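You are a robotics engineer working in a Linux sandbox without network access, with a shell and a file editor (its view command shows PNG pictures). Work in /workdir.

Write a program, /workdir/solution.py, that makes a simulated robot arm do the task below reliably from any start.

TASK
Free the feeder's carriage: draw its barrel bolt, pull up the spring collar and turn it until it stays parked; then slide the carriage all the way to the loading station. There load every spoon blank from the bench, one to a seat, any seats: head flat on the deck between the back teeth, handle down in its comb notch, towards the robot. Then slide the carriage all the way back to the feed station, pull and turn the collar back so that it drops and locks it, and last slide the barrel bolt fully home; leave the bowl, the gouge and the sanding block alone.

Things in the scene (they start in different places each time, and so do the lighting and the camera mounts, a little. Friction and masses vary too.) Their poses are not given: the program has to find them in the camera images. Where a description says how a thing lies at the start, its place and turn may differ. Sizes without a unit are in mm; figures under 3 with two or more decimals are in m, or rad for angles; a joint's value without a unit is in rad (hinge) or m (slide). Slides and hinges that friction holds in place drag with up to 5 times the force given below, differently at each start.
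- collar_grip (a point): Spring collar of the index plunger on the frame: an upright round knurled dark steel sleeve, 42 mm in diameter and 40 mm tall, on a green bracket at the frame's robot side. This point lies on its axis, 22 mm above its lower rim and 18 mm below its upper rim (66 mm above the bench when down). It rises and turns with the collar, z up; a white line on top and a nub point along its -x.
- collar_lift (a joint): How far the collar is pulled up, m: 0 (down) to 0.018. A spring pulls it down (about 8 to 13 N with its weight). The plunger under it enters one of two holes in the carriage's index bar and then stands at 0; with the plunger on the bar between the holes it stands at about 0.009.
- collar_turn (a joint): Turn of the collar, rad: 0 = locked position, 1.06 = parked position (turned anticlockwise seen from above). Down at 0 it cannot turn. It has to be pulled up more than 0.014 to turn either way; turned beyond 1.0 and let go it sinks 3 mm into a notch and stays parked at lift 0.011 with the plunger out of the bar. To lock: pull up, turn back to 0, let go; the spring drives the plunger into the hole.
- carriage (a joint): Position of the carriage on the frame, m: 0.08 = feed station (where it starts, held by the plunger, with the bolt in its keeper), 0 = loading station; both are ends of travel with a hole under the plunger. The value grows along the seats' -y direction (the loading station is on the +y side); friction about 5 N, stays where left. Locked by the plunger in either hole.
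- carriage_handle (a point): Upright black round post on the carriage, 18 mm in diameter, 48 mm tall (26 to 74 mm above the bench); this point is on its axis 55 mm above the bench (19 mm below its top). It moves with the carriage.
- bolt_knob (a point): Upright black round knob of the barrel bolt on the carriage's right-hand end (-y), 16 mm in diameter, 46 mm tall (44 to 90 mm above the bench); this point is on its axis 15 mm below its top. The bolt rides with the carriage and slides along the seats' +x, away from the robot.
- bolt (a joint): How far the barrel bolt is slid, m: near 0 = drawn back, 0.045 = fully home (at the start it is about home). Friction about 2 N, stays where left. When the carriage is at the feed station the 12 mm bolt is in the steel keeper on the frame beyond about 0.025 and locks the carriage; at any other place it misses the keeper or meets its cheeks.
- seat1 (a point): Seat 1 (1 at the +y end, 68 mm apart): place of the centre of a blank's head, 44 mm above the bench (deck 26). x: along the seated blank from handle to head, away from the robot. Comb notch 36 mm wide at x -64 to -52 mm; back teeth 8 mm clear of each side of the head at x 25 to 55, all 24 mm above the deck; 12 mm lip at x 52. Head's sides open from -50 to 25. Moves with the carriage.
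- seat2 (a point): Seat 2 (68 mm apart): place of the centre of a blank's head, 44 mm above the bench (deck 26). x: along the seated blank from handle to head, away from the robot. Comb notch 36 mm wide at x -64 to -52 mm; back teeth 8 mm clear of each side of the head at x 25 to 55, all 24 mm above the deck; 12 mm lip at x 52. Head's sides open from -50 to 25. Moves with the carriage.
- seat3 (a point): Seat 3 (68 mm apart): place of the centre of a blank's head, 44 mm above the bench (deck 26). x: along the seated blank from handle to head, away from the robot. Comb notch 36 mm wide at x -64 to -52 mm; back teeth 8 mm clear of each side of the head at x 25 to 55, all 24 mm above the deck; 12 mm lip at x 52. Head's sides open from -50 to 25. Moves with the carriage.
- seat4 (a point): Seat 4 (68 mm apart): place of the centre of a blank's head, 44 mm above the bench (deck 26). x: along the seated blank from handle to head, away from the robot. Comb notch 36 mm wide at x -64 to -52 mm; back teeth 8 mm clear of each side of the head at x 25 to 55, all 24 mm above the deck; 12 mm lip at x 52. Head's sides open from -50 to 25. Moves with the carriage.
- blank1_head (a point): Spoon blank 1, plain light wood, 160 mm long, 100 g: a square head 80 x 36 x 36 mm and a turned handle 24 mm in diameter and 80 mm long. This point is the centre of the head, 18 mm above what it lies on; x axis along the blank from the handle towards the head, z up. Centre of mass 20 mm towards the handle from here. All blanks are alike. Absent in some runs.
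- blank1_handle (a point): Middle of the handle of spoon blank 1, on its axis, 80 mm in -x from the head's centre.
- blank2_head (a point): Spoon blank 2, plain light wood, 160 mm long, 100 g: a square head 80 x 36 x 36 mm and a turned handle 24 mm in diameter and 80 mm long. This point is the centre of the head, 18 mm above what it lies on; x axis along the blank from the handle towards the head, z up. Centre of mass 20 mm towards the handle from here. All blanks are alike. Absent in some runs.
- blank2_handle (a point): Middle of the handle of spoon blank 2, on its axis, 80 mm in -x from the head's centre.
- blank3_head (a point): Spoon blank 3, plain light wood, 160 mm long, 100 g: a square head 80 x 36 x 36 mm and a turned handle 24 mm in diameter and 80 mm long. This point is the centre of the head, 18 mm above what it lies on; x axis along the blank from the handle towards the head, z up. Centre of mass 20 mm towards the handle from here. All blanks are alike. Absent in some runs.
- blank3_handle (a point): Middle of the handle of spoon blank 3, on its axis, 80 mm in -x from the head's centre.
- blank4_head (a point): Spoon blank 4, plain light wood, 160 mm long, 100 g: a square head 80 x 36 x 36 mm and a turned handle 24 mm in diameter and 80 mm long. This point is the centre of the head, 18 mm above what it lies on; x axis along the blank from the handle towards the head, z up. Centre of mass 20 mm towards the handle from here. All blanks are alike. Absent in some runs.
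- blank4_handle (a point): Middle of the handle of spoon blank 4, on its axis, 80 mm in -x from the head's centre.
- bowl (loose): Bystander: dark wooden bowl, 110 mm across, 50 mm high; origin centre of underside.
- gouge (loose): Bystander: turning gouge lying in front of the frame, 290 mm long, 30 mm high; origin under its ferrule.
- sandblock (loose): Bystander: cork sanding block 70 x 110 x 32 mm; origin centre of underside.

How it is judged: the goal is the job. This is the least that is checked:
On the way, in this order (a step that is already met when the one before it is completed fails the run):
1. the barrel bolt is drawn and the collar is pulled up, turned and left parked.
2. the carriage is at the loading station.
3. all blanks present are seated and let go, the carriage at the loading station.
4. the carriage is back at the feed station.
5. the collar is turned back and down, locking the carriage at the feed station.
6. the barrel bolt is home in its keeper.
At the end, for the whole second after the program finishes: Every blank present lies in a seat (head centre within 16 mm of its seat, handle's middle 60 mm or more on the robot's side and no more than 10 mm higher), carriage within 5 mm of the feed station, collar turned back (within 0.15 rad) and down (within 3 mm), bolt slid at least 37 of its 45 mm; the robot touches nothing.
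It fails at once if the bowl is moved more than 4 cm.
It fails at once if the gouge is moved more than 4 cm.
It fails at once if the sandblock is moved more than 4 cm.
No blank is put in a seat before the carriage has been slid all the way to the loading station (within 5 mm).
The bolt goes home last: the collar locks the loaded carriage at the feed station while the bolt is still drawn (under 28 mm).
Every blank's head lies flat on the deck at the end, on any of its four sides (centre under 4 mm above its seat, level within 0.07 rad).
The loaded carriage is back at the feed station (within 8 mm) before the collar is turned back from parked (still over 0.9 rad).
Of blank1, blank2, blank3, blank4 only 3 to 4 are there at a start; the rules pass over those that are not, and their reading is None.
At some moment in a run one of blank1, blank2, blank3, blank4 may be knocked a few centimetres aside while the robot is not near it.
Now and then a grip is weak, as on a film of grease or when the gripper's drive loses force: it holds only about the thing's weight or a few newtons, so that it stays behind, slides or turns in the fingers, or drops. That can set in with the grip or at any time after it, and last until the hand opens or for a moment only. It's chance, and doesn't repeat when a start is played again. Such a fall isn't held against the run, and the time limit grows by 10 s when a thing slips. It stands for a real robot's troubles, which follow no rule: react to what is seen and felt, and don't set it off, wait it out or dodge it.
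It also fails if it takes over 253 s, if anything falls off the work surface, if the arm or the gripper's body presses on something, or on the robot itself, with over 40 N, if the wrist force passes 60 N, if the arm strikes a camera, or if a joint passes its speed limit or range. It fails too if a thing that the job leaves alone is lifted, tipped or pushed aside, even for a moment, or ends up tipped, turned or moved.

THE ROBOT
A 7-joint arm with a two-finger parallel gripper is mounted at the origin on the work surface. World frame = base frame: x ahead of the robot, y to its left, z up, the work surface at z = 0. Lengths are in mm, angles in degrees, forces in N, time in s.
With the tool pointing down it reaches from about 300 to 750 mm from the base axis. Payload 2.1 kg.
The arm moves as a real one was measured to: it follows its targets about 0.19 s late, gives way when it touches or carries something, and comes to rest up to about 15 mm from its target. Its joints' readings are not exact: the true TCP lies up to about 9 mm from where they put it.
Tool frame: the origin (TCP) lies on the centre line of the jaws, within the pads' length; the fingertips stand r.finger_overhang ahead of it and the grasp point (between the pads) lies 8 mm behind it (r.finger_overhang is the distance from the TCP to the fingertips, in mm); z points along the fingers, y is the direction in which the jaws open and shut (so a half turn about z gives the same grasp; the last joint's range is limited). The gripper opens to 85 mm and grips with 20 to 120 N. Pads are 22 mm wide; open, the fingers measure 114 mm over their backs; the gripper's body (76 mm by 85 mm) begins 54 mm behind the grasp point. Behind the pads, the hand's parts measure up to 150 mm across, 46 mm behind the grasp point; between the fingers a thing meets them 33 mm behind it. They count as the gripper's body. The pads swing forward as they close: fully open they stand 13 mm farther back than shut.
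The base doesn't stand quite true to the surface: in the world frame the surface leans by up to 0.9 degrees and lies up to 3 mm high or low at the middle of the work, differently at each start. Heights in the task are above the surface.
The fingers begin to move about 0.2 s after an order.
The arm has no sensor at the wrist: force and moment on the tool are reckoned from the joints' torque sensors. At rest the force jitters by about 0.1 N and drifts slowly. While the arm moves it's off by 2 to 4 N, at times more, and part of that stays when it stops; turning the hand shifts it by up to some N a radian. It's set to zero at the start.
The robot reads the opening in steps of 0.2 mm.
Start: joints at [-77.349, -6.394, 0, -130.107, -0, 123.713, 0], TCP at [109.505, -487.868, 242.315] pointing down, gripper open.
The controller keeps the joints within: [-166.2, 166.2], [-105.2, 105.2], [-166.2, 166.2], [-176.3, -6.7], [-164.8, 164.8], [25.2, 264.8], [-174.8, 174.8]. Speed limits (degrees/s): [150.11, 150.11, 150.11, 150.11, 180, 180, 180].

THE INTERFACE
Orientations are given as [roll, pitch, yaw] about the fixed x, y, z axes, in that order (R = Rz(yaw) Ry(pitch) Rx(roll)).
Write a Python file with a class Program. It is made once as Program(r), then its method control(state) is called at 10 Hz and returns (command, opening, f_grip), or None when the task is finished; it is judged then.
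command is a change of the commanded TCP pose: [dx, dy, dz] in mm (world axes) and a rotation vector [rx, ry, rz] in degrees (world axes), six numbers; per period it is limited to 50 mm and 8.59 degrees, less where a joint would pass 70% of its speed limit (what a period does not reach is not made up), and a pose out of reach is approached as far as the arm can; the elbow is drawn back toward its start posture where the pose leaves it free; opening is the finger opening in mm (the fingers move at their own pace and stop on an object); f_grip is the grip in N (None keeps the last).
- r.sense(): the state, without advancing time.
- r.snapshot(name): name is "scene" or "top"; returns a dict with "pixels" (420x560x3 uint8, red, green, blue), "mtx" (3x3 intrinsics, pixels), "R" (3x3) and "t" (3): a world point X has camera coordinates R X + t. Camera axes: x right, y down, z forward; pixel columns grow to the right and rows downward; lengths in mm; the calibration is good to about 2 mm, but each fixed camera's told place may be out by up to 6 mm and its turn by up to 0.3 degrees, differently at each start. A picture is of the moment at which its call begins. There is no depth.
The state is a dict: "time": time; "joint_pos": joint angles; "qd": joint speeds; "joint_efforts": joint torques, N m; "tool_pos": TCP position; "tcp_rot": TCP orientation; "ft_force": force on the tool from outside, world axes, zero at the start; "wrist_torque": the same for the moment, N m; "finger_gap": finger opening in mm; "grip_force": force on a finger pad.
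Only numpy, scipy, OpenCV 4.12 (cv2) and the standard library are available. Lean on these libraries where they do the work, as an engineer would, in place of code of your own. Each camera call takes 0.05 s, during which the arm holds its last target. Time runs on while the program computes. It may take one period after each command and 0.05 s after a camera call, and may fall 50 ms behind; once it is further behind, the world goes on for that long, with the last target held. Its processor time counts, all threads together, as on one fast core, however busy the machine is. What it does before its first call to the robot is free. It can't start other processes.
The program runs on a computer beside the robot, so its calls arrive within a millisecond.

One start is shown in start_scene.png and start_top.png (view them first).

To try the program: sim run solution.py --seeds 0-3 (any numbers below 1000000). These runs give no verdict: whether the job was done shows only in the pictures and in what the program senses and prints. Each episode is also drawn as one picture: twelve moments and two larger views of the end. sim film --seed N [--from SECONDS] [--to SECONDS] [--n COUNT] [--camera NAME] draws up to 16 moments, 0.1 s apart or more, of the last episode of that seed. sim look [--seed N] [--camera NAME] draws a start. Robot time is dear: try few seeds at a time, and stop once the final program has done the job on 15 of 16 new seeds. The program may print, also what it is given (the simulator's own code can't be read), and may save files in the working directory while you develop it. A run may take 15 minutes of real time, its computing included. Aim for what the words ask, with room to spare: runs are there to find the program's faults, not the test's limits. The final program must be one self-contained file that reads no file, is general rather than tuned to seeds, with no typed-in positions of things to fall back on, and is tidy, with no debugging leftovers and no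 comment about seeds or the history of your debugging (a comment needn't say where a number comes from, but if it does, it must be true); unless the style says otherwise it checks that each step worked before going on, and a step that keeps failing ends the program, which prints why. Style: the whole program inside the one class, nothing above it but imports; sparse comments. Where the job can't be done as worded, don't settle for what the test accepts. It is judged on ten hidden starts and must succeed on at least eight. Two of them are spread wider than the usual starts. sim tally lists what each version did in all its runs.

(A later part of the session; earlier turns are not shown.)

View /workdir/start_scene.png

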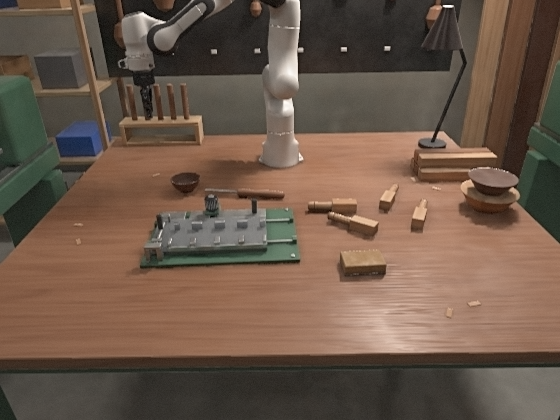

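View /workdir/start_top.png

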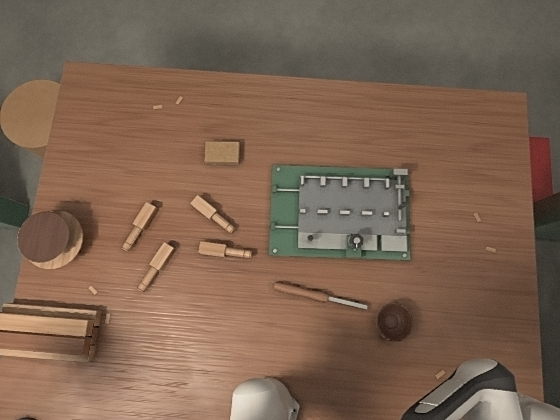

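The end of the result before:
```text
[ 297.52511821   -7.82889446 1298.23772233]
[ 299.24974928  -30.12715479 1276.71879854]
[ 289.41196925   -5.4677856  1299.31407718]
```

```bash
cd /workdir; cat > exp2.py <<'E'
import numpy as np, pickle
from scipy.spatial.transform import Rotation as Ro
H=np.array([0.02,.2,.4,.31,.07])
class Program:
    def __init__(s,r):
        s.r=r;s.g=s.run();s.op=85;s.f=20;s.log=[];s.tag='';s.servo=np.ones(6)
    def control(s,st):
        s.st=st
        R=Ro.from_euler('xyz',st['tcp_rot'],degrees=True)
        yaw=st['tcp_rot'][2]
        tilt=(R*Ro.from_euler('xyz',[180,0,yaw],degrees=True).inv()).as_rotvec(degrees=True)
        s.x=np.r_[st['tool_pos'],tilt[:2],yaw]
        if not s.log: s.ref=s.x.copy();s.hist=[s.x.copy()]*5;s.b=np.zeros(6)
        s.log.append((s.tag,s.ref.copy(),s.x,s.b.copy(),st))
        try: next(s.g)
        except StopIteration:
            pickle.dump(s.log,open('/workdir/exp1.pkl','wb'));return None
        d=H@np.array(s.hist)-s.x
        s.b+=s.servo*.7*(d-s.b)
        u=s.ref+s.b;o=s.hist[0]
        f=lambda u:Ro.from_rotvec([u[3],u[4],0],degrees=True)*Ro.from_euler('z',u[5],degrees=True)
        c=np.r_[u[:3]-o[:3],(f(u)*f(o).inv()).as_rotvec(degrees=True)];s.hist=[u]+s.hist[:-1]
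        return c,s.op,s.f
    def mv(s,p,yaw,T,w=0,tag=''):
        s.tag=tag
        p0=s.ref.copy();g=np.r_[p,0,0,yaw];n=int(T*10)
        for i in range(1,n+1):
            u=i/n;u=u*u*(3-2*u);s.ref=p0+u*(g-p0);yield
        for i in range(int(w*10)): yield
    def run(s):
        P=np.load('/workdir/P.npy')[1];a=np.degrees(P[2]);Rm=Ro.from_euler('z',P[2])
        W=lambda x,y,z:np.r_[P[:2],0]+Rm.apply([x,y,z])
        yield from s.mv(W(-102.5,-39+6,140),a,2,1.2,'over')
        yield from s.mv(W(-102.5,-39+6,66),a,1.,.8,'down')
        s.servo[:]=0
        s.op=30
        yield from s.mv(s.ref[:3],a,.1,1.2,'close')
        yield from s.mv(s.ref[:3]-[0,16,0],a,1.5,.3,'sweep')
        yield from s.mv(s.ref[:3]+[0,16,0],a,1.5,.3,'sweepb')
        s.op=85
        yield from s.mv(s.ref[:3],a,.1,.6,'open')
        s.servo[:]=1
        yield from s.mv(W(-102.5,-39,125),a,.8,0,'up')
        s.op=0
        yield from s.mv(s.ref[:3],a,.1,.9,'shut')
        s.tag='touch';f0=s.st['ft_force'][2];s.servo[2]=0
        while s.st['ft_force'][2]-f0<12 and s.ref[2]>70: s.ref[2]-=1.5;yield
        yield from s.mv(s.ref[:3],a,.1,.5,'hold')
        yield from s.mv(W(-102.5,-39,130),a,.8,0.5,'up')
E
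sim run exp2.py --seeds 0; cat > pl.py <<'E'
import pickle,numpy as np
np.set_printoptions(suppress=True,precision=1,linewidth=200,floatmode='fixed')
for t,p,x,b,s in pickle.load(open('exp1.pkl','rb')): print('%.1f'%s['time'],t,x[:3],x-p,b[:3],s['ft_force'],'%.1f %.1f'%(s['finger_gap'],s['grip_force']))
E
python3 pl.py
```

```text
seed 0: ran (18.3 s)
  peaks (forces smoothed over 0.04 s; joint_speed as a share of its limit): {'wrist_N': 14.87, 'joint_speed': 0.16}
seed 0 drawn, picture: /workdir/pics/film_42_0.png
1 run
0.0  [ 109.4 -487.6  241.2] [0.0 0.0 0.0 0.0 0.0 0.0] [0.0 0.0 0.0] [0.0 0.0 0.0] 85.5 0.0
0.1 over [ 109.4 -487.6  241.2] [-2.3 -1.7  0.7  0.0 -0.0 -0.5] [ 0.0 -0.0  0.0] [ 0.1 -0.1 -0.0] 85.5 0.0
0.2 over [ 109.5 -487.4  241.0] [-8.7 -6.4  2.7  0.0  0.0 -2.1] [ 0.0  0.0 -0.0] [-0.8 -0.2  0.0] 85.5 0.0
0.3 over [ 111.6 -485.7  239.8] [-17.0 -12.4   4.7   0.2   0.1  -4.0] [ 0.4  0.2 -0.0] [-2.1 -2.0  0.5] 85.1 0.0
0.4 over [ 118.0 -481.3  236.7] [-24.3 -18.1   6.1   0.5   0.2  -5.6] [0.8 0.4 0.3] [-1.6 -0.9  0.7] 85.1 0.0
0.5 over [ 129.4 -474.7  232.0] [-29.3 -23.6   6.6   0.8   0.4  -7.0] [0.5 0.3 1.2] [-1.5 -1.0 -0.3] 85.1 0.0
0.6 over [ 144.9 -465.8  226.5] [-32.7 -28.7   7.2   0.9   0.5  -8.1] [-0.9  0.6  2.8] [-1.6 -1.1 -0.3] 85.1 0.0
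0.7 over [ 162.7 -454.2  221.2] [-35.7 -32.5   8.5   0.7   0.7  -9.2] [-3.1  1.2  4.4] [-2.1 -0.5 -0.7] 85.1 0.0
0.8 over [ 181.7 -439.8  216.2] [-38.8 -34.5  10.6   0.4   0.7 -10.0] [-5.4  1.5  5.7] [-2.0 -0.2 -0.5] 85.1 0.0
0.9 over [ 201.5 -423.3  211.4] [-42.1 -35.2  13.2   0.2   0.5 -10.8] [-7.5  1.1  6.4] [-2.1  0.1 -0.7] 85.1 0.0
1.0 over [ 221.8 -405.8  206.3] [-45.4 -35.1  15.7   0.0   0.4 -11.3] [-9.1  0.2  6.5] [-3.3 -0.1 -0.5] 85.1 0.0
1.1 over [ 242.7 -388.0  200.4] [-48.1 -34.8  17.3  -0.2   0.2 -11.7] [-10.1  -0.9   6.1] [-3.2 -0.1 -0.5] 85.1 0.0
1.2 over [ 263.9 -370.2  193.7] [-49.9 -34.1  18.1  -0.4   0.1 -11.8] [-10.5  -2.1   5.6] [-2.7 -0.2 -1.0] 85.1 0.0
1.3 over [ 284.8 -352.0  187.8] [-51.2 -32.4  19.3  -0.6   0.0 -11.6] [-10.3  -3.3   5.0] [-4.6 -0.4 -0.1] 85.1 0.0
1.4 over [ 305.8 -334.8  182.1] [-51.0 -30.5  20.2  -0.8  -0.1 -11.2] [-9.3 -4.9  3.6] [-4.3  0.7 -0.6] 85.1 0.0
1.5 over [ 326.4 -318.6  175.3] [-49.2 -28.3  19.4  -0.8  -0.2 -10.6] [-7.9 -6.3  1.7] [-4.3  0.3 -0.2] 85.1 0.0
1.6 over [ 345.3 -302.8  166.8] [-46.7 -24.8  16.3  -0.7  -0.3  -9.8] [-6.2 -7.5  0.4] [-4.3 -0.0 -1.2] 85.1 0.0
1.7 over [ 363.5 -288.9  158.8] [-42.2 -21.0  12.6  -0.3  -0.4  -8.8] [-3.9 -9.0  0.3] [-5.7 -1.7 -0.5] 85.1 0.0
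1.8 over [ 380.8 -277.4  152.2] [-35.3 -17.1   9.3   0.2  -0.5  -7.5] [ -1.7 -10.3   0.6] [-4.8 -2.2 -0.8] 85.1 0.0
1.9 over [ 396.0 -269.0  147.3] [-26.6 -13.6   6.6   0.5  -0.5  -5.9] [ -0.1 -11.0   0.7] [-4.6 -2.3 -0.7] 85.1 0.0
2.0 over [ 408.0 -263.5  143.9] [-16.9  -9.8   3.9   0.5  -0.4  -3.9] [  0.9 -10.7   0.6] [-5.4 -1.3 -1.6] 85.1 0.0
2.1 over [ 416.2 -260.1  141.4] [-8.7 -6.3  1.4  0.5 -0.2 -2.3] [ 1.9 -9.6  0.6] [-5.8 -2.0 -1.3] 85.1 0.0
2.2 over [ 420.9 -258.0  139.9] [-4.0 -4.2 -0.1  0.5 -0.1 -1.3] [ 2.7 -8.4  0.8] [-5.5 -1.4 -0.7] 85.1 0.0
2.3 over [ 423.0 -256.9  139.5] [-1.9 -3.1 -0.5  0.4 -0.1 -0.8] [ 3.2 -7.6  1.1] [-6.7 -1.3 -0.5] 85.1 0.0
2.4 over [ 423.8 -256.4  139.7] [-1.1 -2.6 -0.3  0.3 -0.0 -0.4] [ 3.3 -7.0  1.2] [-6.3 -2.1 -1.4] 85.1 0.0
2.5 over [ 424.2 -256.1  139.8] [-0.7 -2.3 -0.2  0.2 -0.0 -0.2] [ 3.5 -6.4  1.1] [-6.0 -2.4 -1.4] 85.1 0.0
2.6 over [ 424.4 -255.6  139.8] [-0.5 -1.9 -0.2  0.1  0.0 -0.1] [ 3.6 -5.8  1.1] [-5.5 -2.5 -1.0] 85.1 0.0
2.7 over [ 424.7 -255.2  139.8] [-0.2 -1.4 -0.2  0.1  0.0 -0.0] [ 3.7 -5.4  1.3] [-5.5 -2.6 -1.2] 85.1 0.0
2.8 over [ 425.0 -254.8  139.7] [ 0.1 -1.1 -0.3  0.1  0.0  0.1] [ 3.6 -5.2  1.3] [-5.5 -2.7 -1.1] 85.1 0.0
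2.9 over [ 425.2 -254.6  139.7] [ 0.4 -0.8 -0.3  0.1  0.0  0.1] [ 3.5 -5.0  1.4] [-5.4 -2.8 -0.9] 85.1 0.0
3.0 over [ 425.4 -254.5  139.7] [ 0.5 -0.7 -0.3  0.1  0.0  0.1] [ 3.4 -4.8  1.5] [-5.2 -2.6 -1.0] 85.1 0.0
3.1 over [ 425.4 -254.5  139.7] [ 0.5 -0.7 -0.3  0.1  0.0  0.1] [ 3.2 -4.6  1.5] [-5.0 -2.5 -1.0] 85.1 0.0
3.2 over [ 425.4 -254.5  139.7] [ 0.5 -0.8 -0.3  0.0  0.0  0.1] [ 3.1 -4.4  1.6] [-5.1 -2.7 -1.0] 85.1 0.0
3.3 down [ 425.4 -254.6  139.7] [ 0.6 -0.8  1.8  0.0  0.0  0.1] [ 2.9 -4.2  1.7] [-5.1 -2.6 -1.0] 85.1 0.0
3.4 down [ 425.6 -254.6  139.7] [ 0.7 -0.9  7.4 -0.0  0.0  0.1] [ 2.8 -4.0  1.8] [-5.5 -2.6 -0.7] 85.1 0.0
3.5 down [ 426.2 -254.9  139.1] [ 1.3 -1.1 15.1 -0.1 -0.1  0.2] [ 2.5 -3.7  1.4] [-6.1 -1.7  0.2] 85.1 0.0
3.6 down [ 426.6 -255.1  135.6] [ 1.8 -1.3 21.7 -0.1 -0.2  0.2] [ 1.9 -3.3  0.3] [-5.8 -2.3 -0.3] 85.1 0.0
3.7 down [ 426.3 -255.0  128.0] [ 1.4 -1.2 25.0 -0.1 -0.3  0.3] [ 1.3 -2.8 -0.9] [-5.2 -1.8  0.2] 85.1 0.0
3.8 down [ 425.3 -254.6  116.9] [ 0.4 -0.8 24.9 -0.1 -0.2  0.5] [ 1.1 -2.6 -1.4] [-5.4 -2.6  0.7] 85.1 0.0
3.9 down [ 424.3 -254.2  104.3] [-0.6 -0.5 22.3  0.1 -0.1  0.6] [ 1.5 -2.6 -0.9] [-5.3 -2.1 -0.1] 85.1 0.0
4.0 down [ 423.8 -254.0   92.0] [-1.1 -0.3 18.3  0.2  0.0  0.5] [ 1.9 -2.5  0.1] [-5.9 -1.2  0.2] 85.1 0.0
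4.1 down [ 424.0 -253.9   81.5] [-0.9 -0.1 13.4  0.2  0.1  0.4] [ 2.3 -2.5  1.1] [-5.2 -2.2 -0.4] 85.1 0.0
4.2 down [ 424.3 -253.7   73.5] [-0.6  0.1  7.5  0.2  0.1  0.3] [ 2.3 -2.5  2.0] [-5.3 -1.5 -0.2] 85.1 0.0
4.3 down [ 424.5 -253.4   68.6] [-0.4  0.4  2.6  0.2  0.1  0.2] [ 2.4 -2.6  2.4] [-4.5 -2.2 -1.4] 85.1 0.0
4.4 down [ 424.8 -253.3   66.9] [-0.1  0.5  0.9  0.2  0.1  0.1] [ 2.5 -2.8  2.5] [-5.9 -2.4 -1.6] 85.1 0.0
4.5 down [ 425.2 -253.6   67.0] [0.3 0.2 1.0 0.1 0.1 0.1] [ 2.4 -2.9  2.1] [-5.5 -2.4 -0.7] 85.1 0.0
4.6 down [ 425.4 -253.9   67.1] [ 0.5 -0.1  1.1 -0.0  0.0  0.1] [ 2.2 -2.8  1.6] [-5.6 -2.3 -0.5] 85.1 0.0
4.7 down [ 425.4 -254.2   67.1] [ 0.5 -0.4  1.1 -0.1  0.0  0.1] [ 2.0 -2.7  1.4] [-5.9 -2.1 -0.4] 85.1 0.0
4.8 down [ 425.3 -254.4   67.1] [ 0.4 -0.6  1.1 -0.1  0.0  0.1] [ 1.9 -2.5  1.1] [-5.9 -2.2 -0.6] 85.1 0.0
4.9 down [ 425.2 -254.5   67.0] [ 0.3 -0.8  1.0 -0.1  0.1  0.1] [ 1.9 -2.3  0.8] [-5.8 -2.2 -0.7] 85.1 0.0
5.0 down [ 425.2 -254.6   67.0] [ 0.3 -0.9  1.0 -0.2  0.1  0.1] [ 1.8 -2.0  0.5] [-6.0 -2.1 -0.9] 85.1 0.0
5.1 close [ 425.2 -254.7   67.0] [ 0.3 -0.9  1.0 -0.2  0.1  0.1] [ 1.8 -2.0  0.5] [-5.9 -2.2 -0.7] 85.1 0.0
5.2 close [ 425.1 -254.7   67.0] [ 0.3 -1.0  1.0 -0.2  0.1  0.1] [ 1.8 -2.0  0.5] [-6.1 -2.4 -0.5] 85.1 0.0
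5.3 close [ 425.1 -254.8   67.0] [ 0.2 -1.0  1.0 -0.3  0.1  0.1] [ 1.8 -2.0  0.5] [-5.9 -2.3 -0.6] 72.9 0.0
5.4 close [ 425.0 -259.1   68.5] [ 0.1 -5.3  2.5 -0.6 -0.1 -0.1] [ 1.8 -2.0  0.5] [-4.7 -5.4  1.0] 58.6 1.1
5.5 close [ 424.7 -266.3   70.9] [ -0.2 -12.5   4.9  -1.0  -0.5  -0.7] [ 1.8 -2.0  0.5] [ -6.5 -10.0   2.9] 43.5 4.2
5.6 close [ 424.8 -267.4   71.3] [ -0.1 -13.6   5.3  -1.1  -0.6  -0.8] [ 1.8 -2.0  0.5] [-8.0 -6.2  5.2] 41.2 27.2
5.7 close [ 424.8 -267.4   71.3] [ -0.1 -13.6   5.3  -1.1  -0.6  -0.8] [ 1.8 -2.0  0.5] [-7.9 -6.0  4.0] 41.2 27.1
5.8 close [ 424.8 -267.4   71.3] [ -0.1 -13.6   5.3  -1.1  -0.6  -0.8] [ 1.8 -2.0  0.5] [-8.0 -6.2  4.1] 41.2 27.1
5.9 close [ 424.8 -267.4   71.3] [ -0.1 -13.6   5.3  -1.2  -0.6  -0.8] [ 1.8 -2.0  0.5] [-8.1 -6.4  4.7] 41.2 27.1
6.0 close [ 424.8 -267.4   71.3] [ -0.1 -13.6   5.3  -1.2  -0.6  -0.8] [ 1.8 -2.0  0.5] [-8.0 -6.2  5.0] 41.2 27.2
6.1 close [ 424.8 -267.4   71.3] [ -0.1 -13.6   5.3  -1.2  -0.6  -0.8] [ 1.8 -2.0  0.5] [-8.1 -5.9  5.3] 41.2 27.3
6.2 close [ 424.8 -267.4   71.3] [ -0.1 -13.6   5.3  -1.2  -0.5  -0.8] [ 1.8 -2.0  0.5] [-8.0 -5.9  5.8] 41.2 27.3
6.3 close [ 424.8 -267.3   71.3] [ -0.1 -13.6   5.3  -1.2  -0.5  -0.7] [ 1.8 -2.0  0.5] [-8.1 -5.8  5.8] 41.2 27.4
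6.4 sweep [ 424.8 -267.3   71.3] [ -0.1 -13.4   5.3  -1.2  -0.5  -0.7] [ 1.8 -2.0  0.5] [-8.0 -5.8  6.0] 41.2 27.4
6.5 sweep [ 424.8 -267.4   71.3] [ -0.1 -12.8   5.3  -1.3  -0.5  -0.7] [ 1.8 -2.0  0.5] [-7.9 -5.6  6.1] 41.2 27.5
6.6 sweep [ 424.8 -267.4   71.3] [ -0.1 -11.9   5.3  -1.3  -0.5  -0.7] [ 1.8 -2.0  0.5] [-7.8 -5.4  6.1] 41.2 27.5
6.7 sweep [ 424.8 -267.4   71.3] [ -0.1 -10.8   5.3  -1.3  -0.5  -0.7] [ 1.8 -2.0  0.5] [-7.6 -4.8  6.2] 41.2 27.5
6.8 sweep [ 424.7 -267.4   71.3] [-0.1 -9.5  5.3 -1.3 -0.5 -0.7] [ 1.8 -2.0  0.5] [-7.6 -4.3  6.2] 41.2 27.6
6.9 sweep [ 424.7 -267.4   71.3] [-0.1 -8.0  5.3 -1.3 -0.5 -0.7] [ 1.8 -2.0  0.5] [-7.3 -3.8  6.4] 41.2 27.6
7.0 sweep [ 424.7 -267.5   71.3] [-0.2 -6.5  5.3 -1.3 -0.5 -0.7] [ 1.8 -2.0  0.5] [-7.3 -3.1  6.2] 41.2 27.6
7.1 sweep [ 424.7 -267.5   71.3] [-0.2 -5.0  5.3 -1.3 -0.5 -0.7] [ 1.8 -2.0  0.5] [-7.2 -2.4  6.1] 41.2 27.6
7.2 sweep [ 424.7 -267.6   71.3] [-0.2 -3.4  5.3 -1.3 -0.5 -0.7] [ 1.8 -2.0  0.5] [-7.0 -1.7  6.0] 41.2 27.6
7.3 sweep [ 424.7 -267.6   71.4] [-0.2 -2.0  5.4 -1.3 -0.5 -0.7] [ 1.8 -2.0  0.5] [-6.8 -1.4  5.7] 41.2 27.7
7.4 sweep [ 424.7 -267.7   71.4] [-0.2 -0.7  5.4 -1.3 -0.5 -0.8] [ 1.8 -2.0  0.5] [-6.7 -1.0  5.6] 41.2 27.6
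7.5 sweep [ 424.7 -267.7   71.4] [-0.2  0.4  5.4 -1.3 -0.5 -0.8] [ 1.8 -2.0  0.5] [-6.4 -0.6  5.3] 41.2 27.6
7.6 sweep [ 424.7 -267.8   71.4] [-0.2  1.2  5.4 -1.3 -0.5 -0.8] [ 1.8 -2.0  0.5] [-6.2 -0.0  5.1] 41.2 27.6
7.7 sweep [ 424.7 -267.8   71.4] [-0.2  1.8  5.4 -1.3 -0.5 -0.8] [ 1.8 -2.0  0.5] [-6.0  0.4  4.8] 41.2 27.5
7.8 sweep [ 424.7 -267.8   71.4] [-0.2  1.9  5.4 -1.3 -0.5 -0.8] [ 1.8 -2.0  0.5] [-5.9  0.7  4.7] 41.2 27.5
7.9 sweep [ 424.7 -267.8   71.4] [-0.2  1.9  5.4 -1.3 -0.5 -0.8] [ 1.8 -2.0  0.5] [-5.9  0.8  4.8] 41.2 27.5
8.0 sweep [ 424.7 -267.8   71.4] [-0.2  1.9  5.4 -1.3 -0.5 -0.8] [ 1.8 -2.0  0.5] [-5.9  0.8  4.8] 41.2 27.5
8.1 sweep [ 424.7 -267.8   71.4] [-0.2  1.9  5.4 -1.3 -0.5 -0.8] [ 1.8 -2.0  0.5] [-5.8  0.9  4.9] 41.2 27.5
8.2 sweepb [ 424.7 -267.8   71.4] [-0.2  1.7  5.4 -1.3 -0.5 -0.8] [ 1.8 -2.0  0.5] [-5.9  0.8  4.9] 41.2 27.5
8.3 sweepb [ 424.7 -267.8   71.4] [-0.2  1.1  5.4 -1.3 -0.5 -0.8] [ 1.8 -2.0  0.5] [-6.0  0.7  5.0] 41.2 27.5
8.4 sweepb [ 424.7 -267.8   71.4] [-0.2  0.3  5.4 -1.3 -0.5 -0.8] [ 1.8 -2.0  0.5] [-6.2  0.4  5.2] 41.2 27.5
8.5 sweepb [ 424.7 -267.8   71.4] [-0.2 -0.8  5.4 -1.3 -0.5 -0.8] [ 1.8 -2.0  0.5] [-6.3  0.2  5.4] 41.2 27.5
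8.6 sweepb [ 424.7 -267.8   71.4] [-0.1 -2.2  5.4 -1.3 -0.5 -0.8] [ 1.8 -2.0  0.5] [-6.6 -0.2  5.5] 41.2 27.5
8.7 sweepb [ 424.8 -267.7   71.4] [-0.1 -3.6  5.4 -1.3 -0.5 -0.8] [ 1.8 -2.0  0.5] [-6.9 -0.7  5.6] 41.2 27.5
8.8 sweepb [ 424.8 -267.7   71.4] [-0.1 -5.1  5.4 -1.3 -0.5 -0.7] [ 1.8 -2.0  0.5] [-7.1 -1.1  5.7] 41.2 27.5
8.9 sweepb [ 424.8 -267.7   71.4] [-0.1 -6.7  5.4 -1.3 -0.5 -0.7] [ 1.8 -2.0  0.5] [-7.6 -1.5  5.7] 41.2 27.5
9.0 sweepb [ 424.8 -267.6   71.4] [-0.1 -8.2  5.4 -1.3 -0.5 -0.7] [ 1.8 -2.0  0.5] [-7.9 -2.2  6.0] 41.2 27.6
9.1 sweepb [ 424.8 -267.6   71.4] [-0.0 -9.7  5.4 -1.3 -0.5 -0.7] [ 1.8 -2.0  0.5] [-8.4 -2.7  6.0] 41.2 27.6
9.2 sweepb [ 424.9 -267.5   71.4] [ -0.0 -11.0   5.4  -1.3  -0.5  -0.7] [ 1.8 -2.0  0.5] [-8.6 -3.3  6.2] 41.2 27.6
9.3 sweepb [ 424.9 -267.5   71.4] [  0.0 -12.1   5.4  -1.3  -0.5  -0.7] [ 1.8 -2.0  0.5] [-8.9 -3.7  6.5] 41.2 27.6
9.4 sweepb [ 424.9 -267.5   71.4] [  0.0 -12.9   5.4  -1.4  -0.5  -0.7] [ 1.8 -2.0  0.5] [-9.0 -4.0  6.5] 41.2 27.7
9.5 sweepb [ 424.9 -267.5   71.4] [  0.0 -13.5   5.4  -1.4  -0.5  -0.7] [ 1.8 -2.0  0.5] [-9.1 -4.3  6.6] 41.2 27.7
9.6 sweepb [ 424.9 -267.4   71.3] [  0.0 -13.7   5.3  -1.4  -0.4  -0.7] [ 1.8 -2.0  0.5] [-9.3 -4.6  6.9] 41.2 27.7
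9.7 sweepb [ 424.9 -267.4   71.3] [  0.0 -13.7   5.3  -1.4  -0.4  -0.7] [ 1.8 -2.0  0.5] [-9.3 -4.8  7.0] 41.2 27.7
9.8 sweepb [ 424.9 -267.4   71.3] [  0.0 -13.7   5.3  -1.4  -0.4  -0.7] [ 1.8 -2.0  0.5] [-9.3 -4.8  7.1] 41.2 27.8
9.9 sweepb [ 424.9 -267.4   71.3] [  0.0 -13.7   5.3  -1.4  -0.4  -0.6] [ 1.8 -2.0  0.5] [-9.3 -4.8  7.3] 41.2 27.8
10.0 open [ 424.9 -267.4   71.3] [  0.0 -13.7   5.3  -1.4  -0.4  -0.6] [ 1.8 -2.0  0.5] [-9.4 -4.9  7.4] 41.2 27.8
10.1 open [ 424.9 -267.4   71.3] [  0.0 -13.7   5.3  -1.4  -0.4  -0.6] [ 1.8 -2.0  0.5] [-9.4 -4.8  7.5] 41.2 27.8
10.2 open [ 424.5 -264.8   69.7] [ -0.4 -11.0   3.7  -1.3  -0.2  -0.4] [ 1.8 -2.0  0.5] [-5.6 -3.1 -1.1] 54.4 0.0
10.3 open [ 424.9 -260.3   67.9] [ 0.0 -6.5  1.9 -1.1 -0.0  0.1] [ 1.8 -2.0  0.5] [-4.7 -2.7 -0.2] 68.9 0.0
10.4 open [ 425.5 -257.6   67.1] [ 0.6 -3.8  1.1 -1.1  0.1  0.3] [ 1.8 -2.0  0.5] [-5.3 -2.0 -0.2] 82.2 0.0
10.5 open [ 425.8 -257.0   67.0] [ 0.9 -3.3  1.0 -1.1  0.1  0.4] [ 1.8 -2.0  0.5] [-5.2 -1.8 -0.4] 85.1 0.0
10.6 open [ 425.8 -257.0   67.0] [ 0.9 -3.3  1.0 -1.1  0.1  0.4] [ 1.8 -2.0  0.5] [-5.3 -2.1 -0.3] 85.1 0.0
10.7 up [ 425.8 -257.0   67.0] [ 0.9 -3.0 -1.5 -1.1  0.1  0.4] [ 1.2  0.2 -0.2] [-5.2 -2.0 -0.2] 85.1 0.0
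10.8 up [ 426.0 -256.6   67.0] [ 1.2 -1.9 -8.2 -0.9 -0.1 -0.0] [ 0.9  0.9 -0.4] [-5.5 -2.1  0.0] 85.1 0.0
10.9 up [ 426.3 -256.2   67.1] [  1.6  -0.5 -17.6  -0.6  -0.2  -0.5] [ 0.6  1.2 -0.1] [-5.7 -2.0 -0.2] 85.1 0.0
11.0 up [ 427.0 -256.4   69.1] [  2.3   0.4 -26.4  -0.6  -0.4  -0.7] [0.1 1.5 1.5] [-5.1 -1.8 -2.2] 85.1 0.0
11.1 up [ 427.3 -256.5   75.3] [  2.7   1.3 -31.0  -0.6  -0.3  -0.6] [-0.8  2.0  4.3] [-5.9 -2.7 -2.6] 85.1 0.0
11.2 up [ 427.7 -256.9   86.4] [  3.2   1.9 -29.4  -0.4  -0.2  -0.4] [-1.6  2.1  7.0] [-5.7 -1.7 -2.4] 85.1 0.0
11.3 up [ 428.1 -257.7  100.7] [  3.6   1.8 -21.8  -0.3  -0.2  -0.3] [-2.5  1.9  8.0] [-5.7 -1.8 -1.0] 85.1 0.0
11.4 up [ 427.9 -258.7  114.5] [  3.4   1.0 -10.5  -0.4  -0.3  -0.2] [-3.6  1.9  7.1] [-4.9 -2.1 -0.6] 85.1 0.0
11.5 shut [ 426.9 -259.3  124.2] [ 2.4  0.5 -0.8 -0.4 -0.4 -0.1] [-4.4  2.1  5.3] [-5.5 -1.9 -0.5] 85.1 0.0
11.6 shut [ 425.9 -259.5  128.4] [ 1.4  0.3  3.4 -0.4 -0.4 -0.1] [-4.6  2.1  3.6] [-5.2 -1.6  0.1] 85.1 0.0
11.7 shut [ 425.0 -259.2  128.2] [ 0.5  0.5  3.2 -0.3 -0.3 -0.0] [-4.7  1.9  2.6] [-4.7 -1.9 -0.8] 72.9 0.0
11.8 shut [ 424.2 -258.9  127.7] [-0.3  0.9  2.7 -0.1 -0.1 -0.0] [-4.6  1.6  2.4] [-4.1 -1.9 -0.7] 58.6 0.0
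11.9 shut [ 423.8 -258.8  127.3] [-0.7  0.9  2.3 -0.1 -0.1  0.0] [-4.3  1.3  1.7] [-3.8 -2.2 -0.9] 43.5 0.0
12.0 shut [ 423.6 -258.8  126.8] [-0.9  0.9  1.8 -0.1 -0.1  0.0] [-4.0  1.1  1.0] [-3.9 -2.3 -1.0] 27.7 0.0
12.1 shut [ 423.3 -258.8  126.2] [-1.2  1.0  1.2 -0.0  0.0  0.0] [-3.8  0.8  0.7] [-4.2 -2.3 -0.7] 11.8 0.0
12.2 shut [ 423.1 -258.7  125.6] [-1.4  1.0  0.6  0.0  0.1  0.0] [-3.4  0.5  0.6] [-4.3 -2.0 -0.8] 0.2 0.0
12.3 shut [ 422.9 -258.6  125.1] [-1.7  1.1  0.1  0.1  0.1  0.0] [-2.9  0.2  0.7] [-5.0 -1.6 -0.6] 0.0 0.0
12.4 shut [ 422.7 -258.6  124.8] [-1.8  1.1 -0.2  0.1  0.1  0.0] [-2.3 -0.1  0.7] [-5.3 -1.6 -0.1] 0.0 0.0
12.5 touch [ 422.7 -258.6  124.8] [-1.8  1.1  1.3  0.1  0.1  0.0] [-1.9 -0.4  0.7] [-4.9 -1.6 -0.1] 0.0 0.0
12.6 touch [ 422.7 -258.6  124.6] [-1.9  1.2  2.6  0.1  0.2  0.0] [-1.4 -0.7  0.7] [-4.8 -1.4  0.0] 0.0 0.0
12.7 touch [ 422.4 -258.4  123.8] [-2.1  1.3  3.3  0.1  0.2  0.0] [-0.8 -1.0  0.7] [-4.8 -1.6 -0.1] 0.0 0.0
12.8 touch [ 421.9 -258.1  122.5] [-2.6  1.6  3.5  0.2  0.4  0.0] [-0.1 -1.5  0.7] [-4.1 -1.1 -0.1] 0.0 0.0
12.9 touch [ 421.4 -257.8  121.0] [-3.1  1.9  3.5  0.3  0.5  0.0] [ 0.8 -2.0  0.7] [-4.7 -2.3  0.3] 0.0 0.0
13.0 touch [ 420.8 -257.5  119.6] [-3.7  2.3  3.6  0.4  0.6  0.0] [ 1.8 -2.7  0.7] [-4.3 -2.4  0.6] 0.0 0.0
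13.1 touch [ 420.7 -257.4  118.3] [-3.8  2.3  3.8  0.4  0.7  0.0] [ 3.0 -3.4  0.7] [-4.4 -2.0  0.4] 0.0 0.0
13.2 touch [ 421.5 -257.9  117.0] [-3.0  1.9  4.0  0.4  0.6  0.0] [ 4.0 -4.0  0.7] [-5.1 -2.3  0.7] 0.0 0.0
13.3 touch [ 422.5 -258.5  115.7] [-2.0  1.2  4.2  0.3  0.4  0.0] [ 4.4 -4.3  0.7] [-5.7 -3.1 -0.2] 0.0 0.0
13.4 touch [ 423.4 -259.0  114.1] [-1.1  0.8  4.1  0.2  0.2  0.0] [ 4.6 -4.4  0.7] [-6.9 -2.1  0.3] 0.0 0.0
13.5 touch [ 423.9 -259.3  112.5] [-0.6  0.5  4.0  0.1  0.2  0.0] [ 4.7 -4.5  0.7] [-6.7 -1.4  0.5] 0.0 0.0
13.6 touch [ 424.3 -259.5  111.0] [-0.2  0.2  4.0  0.1  0.1  0.0] [ 4.8 -4.6  0.7] [-5.8 -2.1  0.4] 0.0 0.0
13.7 touch [ 424.6 -259.7  109.5] [0.1 0.0 4.0 0.1 0.1 0.0] [ 4.8 -4.6  0.7] [-5.6 -2.6 -0.1] 0.0 0.0
13.8 touch [ 424.9 -259.9  108.1] [ 0.4 -0.2  4.1  0.1  0.0  0.0] [ 4.6 -4.5  0.7] [-4.8 -2.1  0.1] 0.0 0.0
13.9 touch [ 425.2 -260.1  106.7] [ 0.6 -0.3  4.2  0.1  0.0 -0.0] [ 4.4 -4.4  0.7] [-5.8 -1.1  0.6] 0.0 0.0
14.0 touch [ 425.3 -260.2  105.3] [ 0.8 -0.4  4.3  0.1  0.0 -0.0] [ 4.2 -4.3  0.7] [-5.7 -1.2  0.6] 0.0 0.0
14.1 touch [ 425.5 -260.3  104.0] [ 1.0 -0.5  4.5  0.1  0.0 -0.0] [ 3.9 -4.2  0.7] [-5.9 -1.5  0.5] 0.0 0.0
14.2 touch [ 425.6 -260.3  102.6] [ 1.1 -0.6  4.6  0.1  0.0 -0.0] [ 3.6 -4.0  0.7] [-5.8 -1.8  0.3] 0.0 0.0
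14.3 touch [ 425.7 -260.4  101.2] [ 1.2 -0.7  4.7  0.1 -0.0 -0.0] [ 3.3 -3.8  0.7] [-6.0 -1.8  0.4] 0.0 0.0
14.4 touch [ 425.9 -260.5  100.7] [ 1.4 -0.8  5.7  0.0 -0.0 -0.0] [ 2.9 -3.6  0.7] [-8.2 -0.4  4.9] -0.0 2.3
14.5 touch [ 425.9 -260.5  100.7] [ 1.3 -0.8  7.2  0.0 -0.0 -0.0] [ 2.5 -3.4  0.7] [-8.1 -0.5  5.4] -0.0 2.6
14.6 touch [ 425.8 -260.5  100.7] [ 1.3 -0.8  8.7  0.0 -0.0 -0.0] [ 2.1 -3.2  0.7] [-7.9 -0.7  5.8] -0.0 2.8
14.7 touch [ 425.8 -260.5  100.7] [ 1.3 -0.7 10.2  0.0 -0.0 -0.0] [ 1.8 -3.0  0.7] [-7.7 -0.8  6.3] -0.0 3.1
14.8 touch [ 425.8 -260.5  100.6] [ 1.3 -0.7 11.6  0.0 -0.0 -0.0] [ 1.4 -2.8  0.7] [-8.1 -0.6  7.8] -0.0 3.9
14.9 touch [ 425.8 -260.5  100.6] [ 1.3 -0.7 13.1  0.0 -0.0 -0.0] [ 1.1 -2.6  0.7] [-8.6 -0.4  9.6] -0.0 4.7
15.0 touch [ 425.8 -260.5  100.6] [ 1.3 -0.7 14.6  0.0 -0.0 -0.0] [ 0.7 -2.3  0.7] [-9.1 -0.0 11.2] -0.0 5.5
15.1 touch [ 425.8 -260.5  100.5] [ 1.3 -0.7 16.0  0.0 -0.1 -0.0] [ 0.4 -2.1  0.7] [-9.6  0.3 12.9] -0.0 6.4
15.2 hold [ 425.8 -260.5  100.5] [ 1.3 -0.7 16.0  0.0 -0.1 -0.0] [-0.0 -1.9  0.7] [-10.2   0.4  14.5] -0.0 7.1
15.3 hold [ 425.8 -260.5  100.5] [ 1.3 -0.7 16.0  0.0 -0.1 -0.0] [-0.4 -1.7  0.7] [-9.9  0.2 14.2] -0.0 7.0
15.4 hold [ 425.8 -260.5  100.5] [ 1.3 -0.7 16.0  0.0 -0.1 -0.0] [-0.7 -1.5  0.7] [-9.8  0.2 14.1] -0.0 6.9
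15.5 hold [ 425.8 -260.5  100.5] [ 1.3 -0.7 16.0 -0.0 -0.1 -0.0] [-1.1 -1.3  0.7] [-9.7  0.1 14.0] -0.0 6.9
15.6 hold [ 425.8 -260.5  100.5] [ 1.2 -0.7 16.0 -0.0 -0.1 -0.0] [-1.4 -1.1  0.7] [-9.4 -0.2 13.8] -0.0 6.9
15.7 hold [ 425.7 -260.5  100.5] [ 1.2 -0.7 16.0 -0.0 -0.1 -0.0] [-1.7 -0.9  0.7] [-9.0  0.0 13.7] -0.0 6.8
15.8 up [ 425.7 -260.4  100.5] [ 1.2 -0.7 14.0 -0.0 -0.2 -0.0] [-2.1 -0.8  0.7] [-8.7 -0.0 13.1] -0.0 6.6
15.9 up [ 425.7 -260.4  100.5] [ 1.2 -0.7  8.9 -0.0 -0.2 -0.0] [-2.4 -0.6  0.7] [-8.4 -0.2 11.4] -0.0 5.7
16.0 up [ 425.7 -260.5  100.6] [ 1.2 -0.7  1.7 -0.0 -0.2 -0.0] [-2.7 -0.4  0.7] [-7.5 -0.5  8.0] -0.0 4.0
16.1 up [ 425.8 -260.5  100.7] [ 1.2 -0.7 -6.5 -0.1 -0.2 -0.0] [-3.1 -0.2  0.7] [-6.5 -0.9  3.5] -0.0 1.7
16.2 up [ 425.8 -260.5  100.9] [  1.3  -0.8 -14.7  -0.1  -0.2  -0.0] [-3.4  0.0  0.7] [-5.6 -2.3 -0.4] -0.0 0.0
16.3 up [ 426.5 -261.0  102.8] [  2.0  -1.2 -20.1  -0.2  -0.4  -0.0] [-3.8  0.3  0.7] [-5.7 -2.4 -0.9] 0.0 0.0
16.4 up [ 426.8 -261.2  107.4] [  2.3  -1.4 -20.7  -0.3  -0.5  -0.0] [-4.6  0.8  0.7] [-5.9 -2.4 -1.7] 0.0 0.0
16.5 up [ 426.2 -260.9  113.9] [  1.7  -1.1 -16.1  -0.3  -0.5  -0.0] [-5.4  1.2  0.7] [-4.3 -1.6 -1.6] 0.0 0.0
16.6 up [ 425.4 -260.4  120.2] [ 0.9 -0.6 -9.8 -0.3 -0.5 -0.0] [-5.5  1.4  0.7] [-5.2 -1.4 -0.7] 0.0 0.0
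16.7 up [ 424.7 -260.0  124.3] [ 0.2 -0.3 -5.7 -0.3 -0.5 -0.0] [-5.4  1.3  0.7] [-6.1 -1.5 -1.0] 0.0 0.0
16.8 up [ 424.2 -259.7  125.7] [-0.3  0.1 -4.3 -0.2 -0.4 -0.0] [-5.3  1.3  0.7] [-5.2 -1.9 -1.8] 0.0 0.0
16.9 up [ 423.6 -259.3  125.5] [-0.9  0.4 -4.5 -0.1 -0.3 -0.0] [-5.1  1.2  0.7] [-4.4 -2.5 -1.0] 0.0 0.0
17.0 up [ 423.1 -259.0  125.3] [-1.4  0.7 -4.7 -0.1 -0.1 -0.0] [-4.6  1.0  0.7] [-4.6 -3.1 -1.2] 0.0 0.0
```

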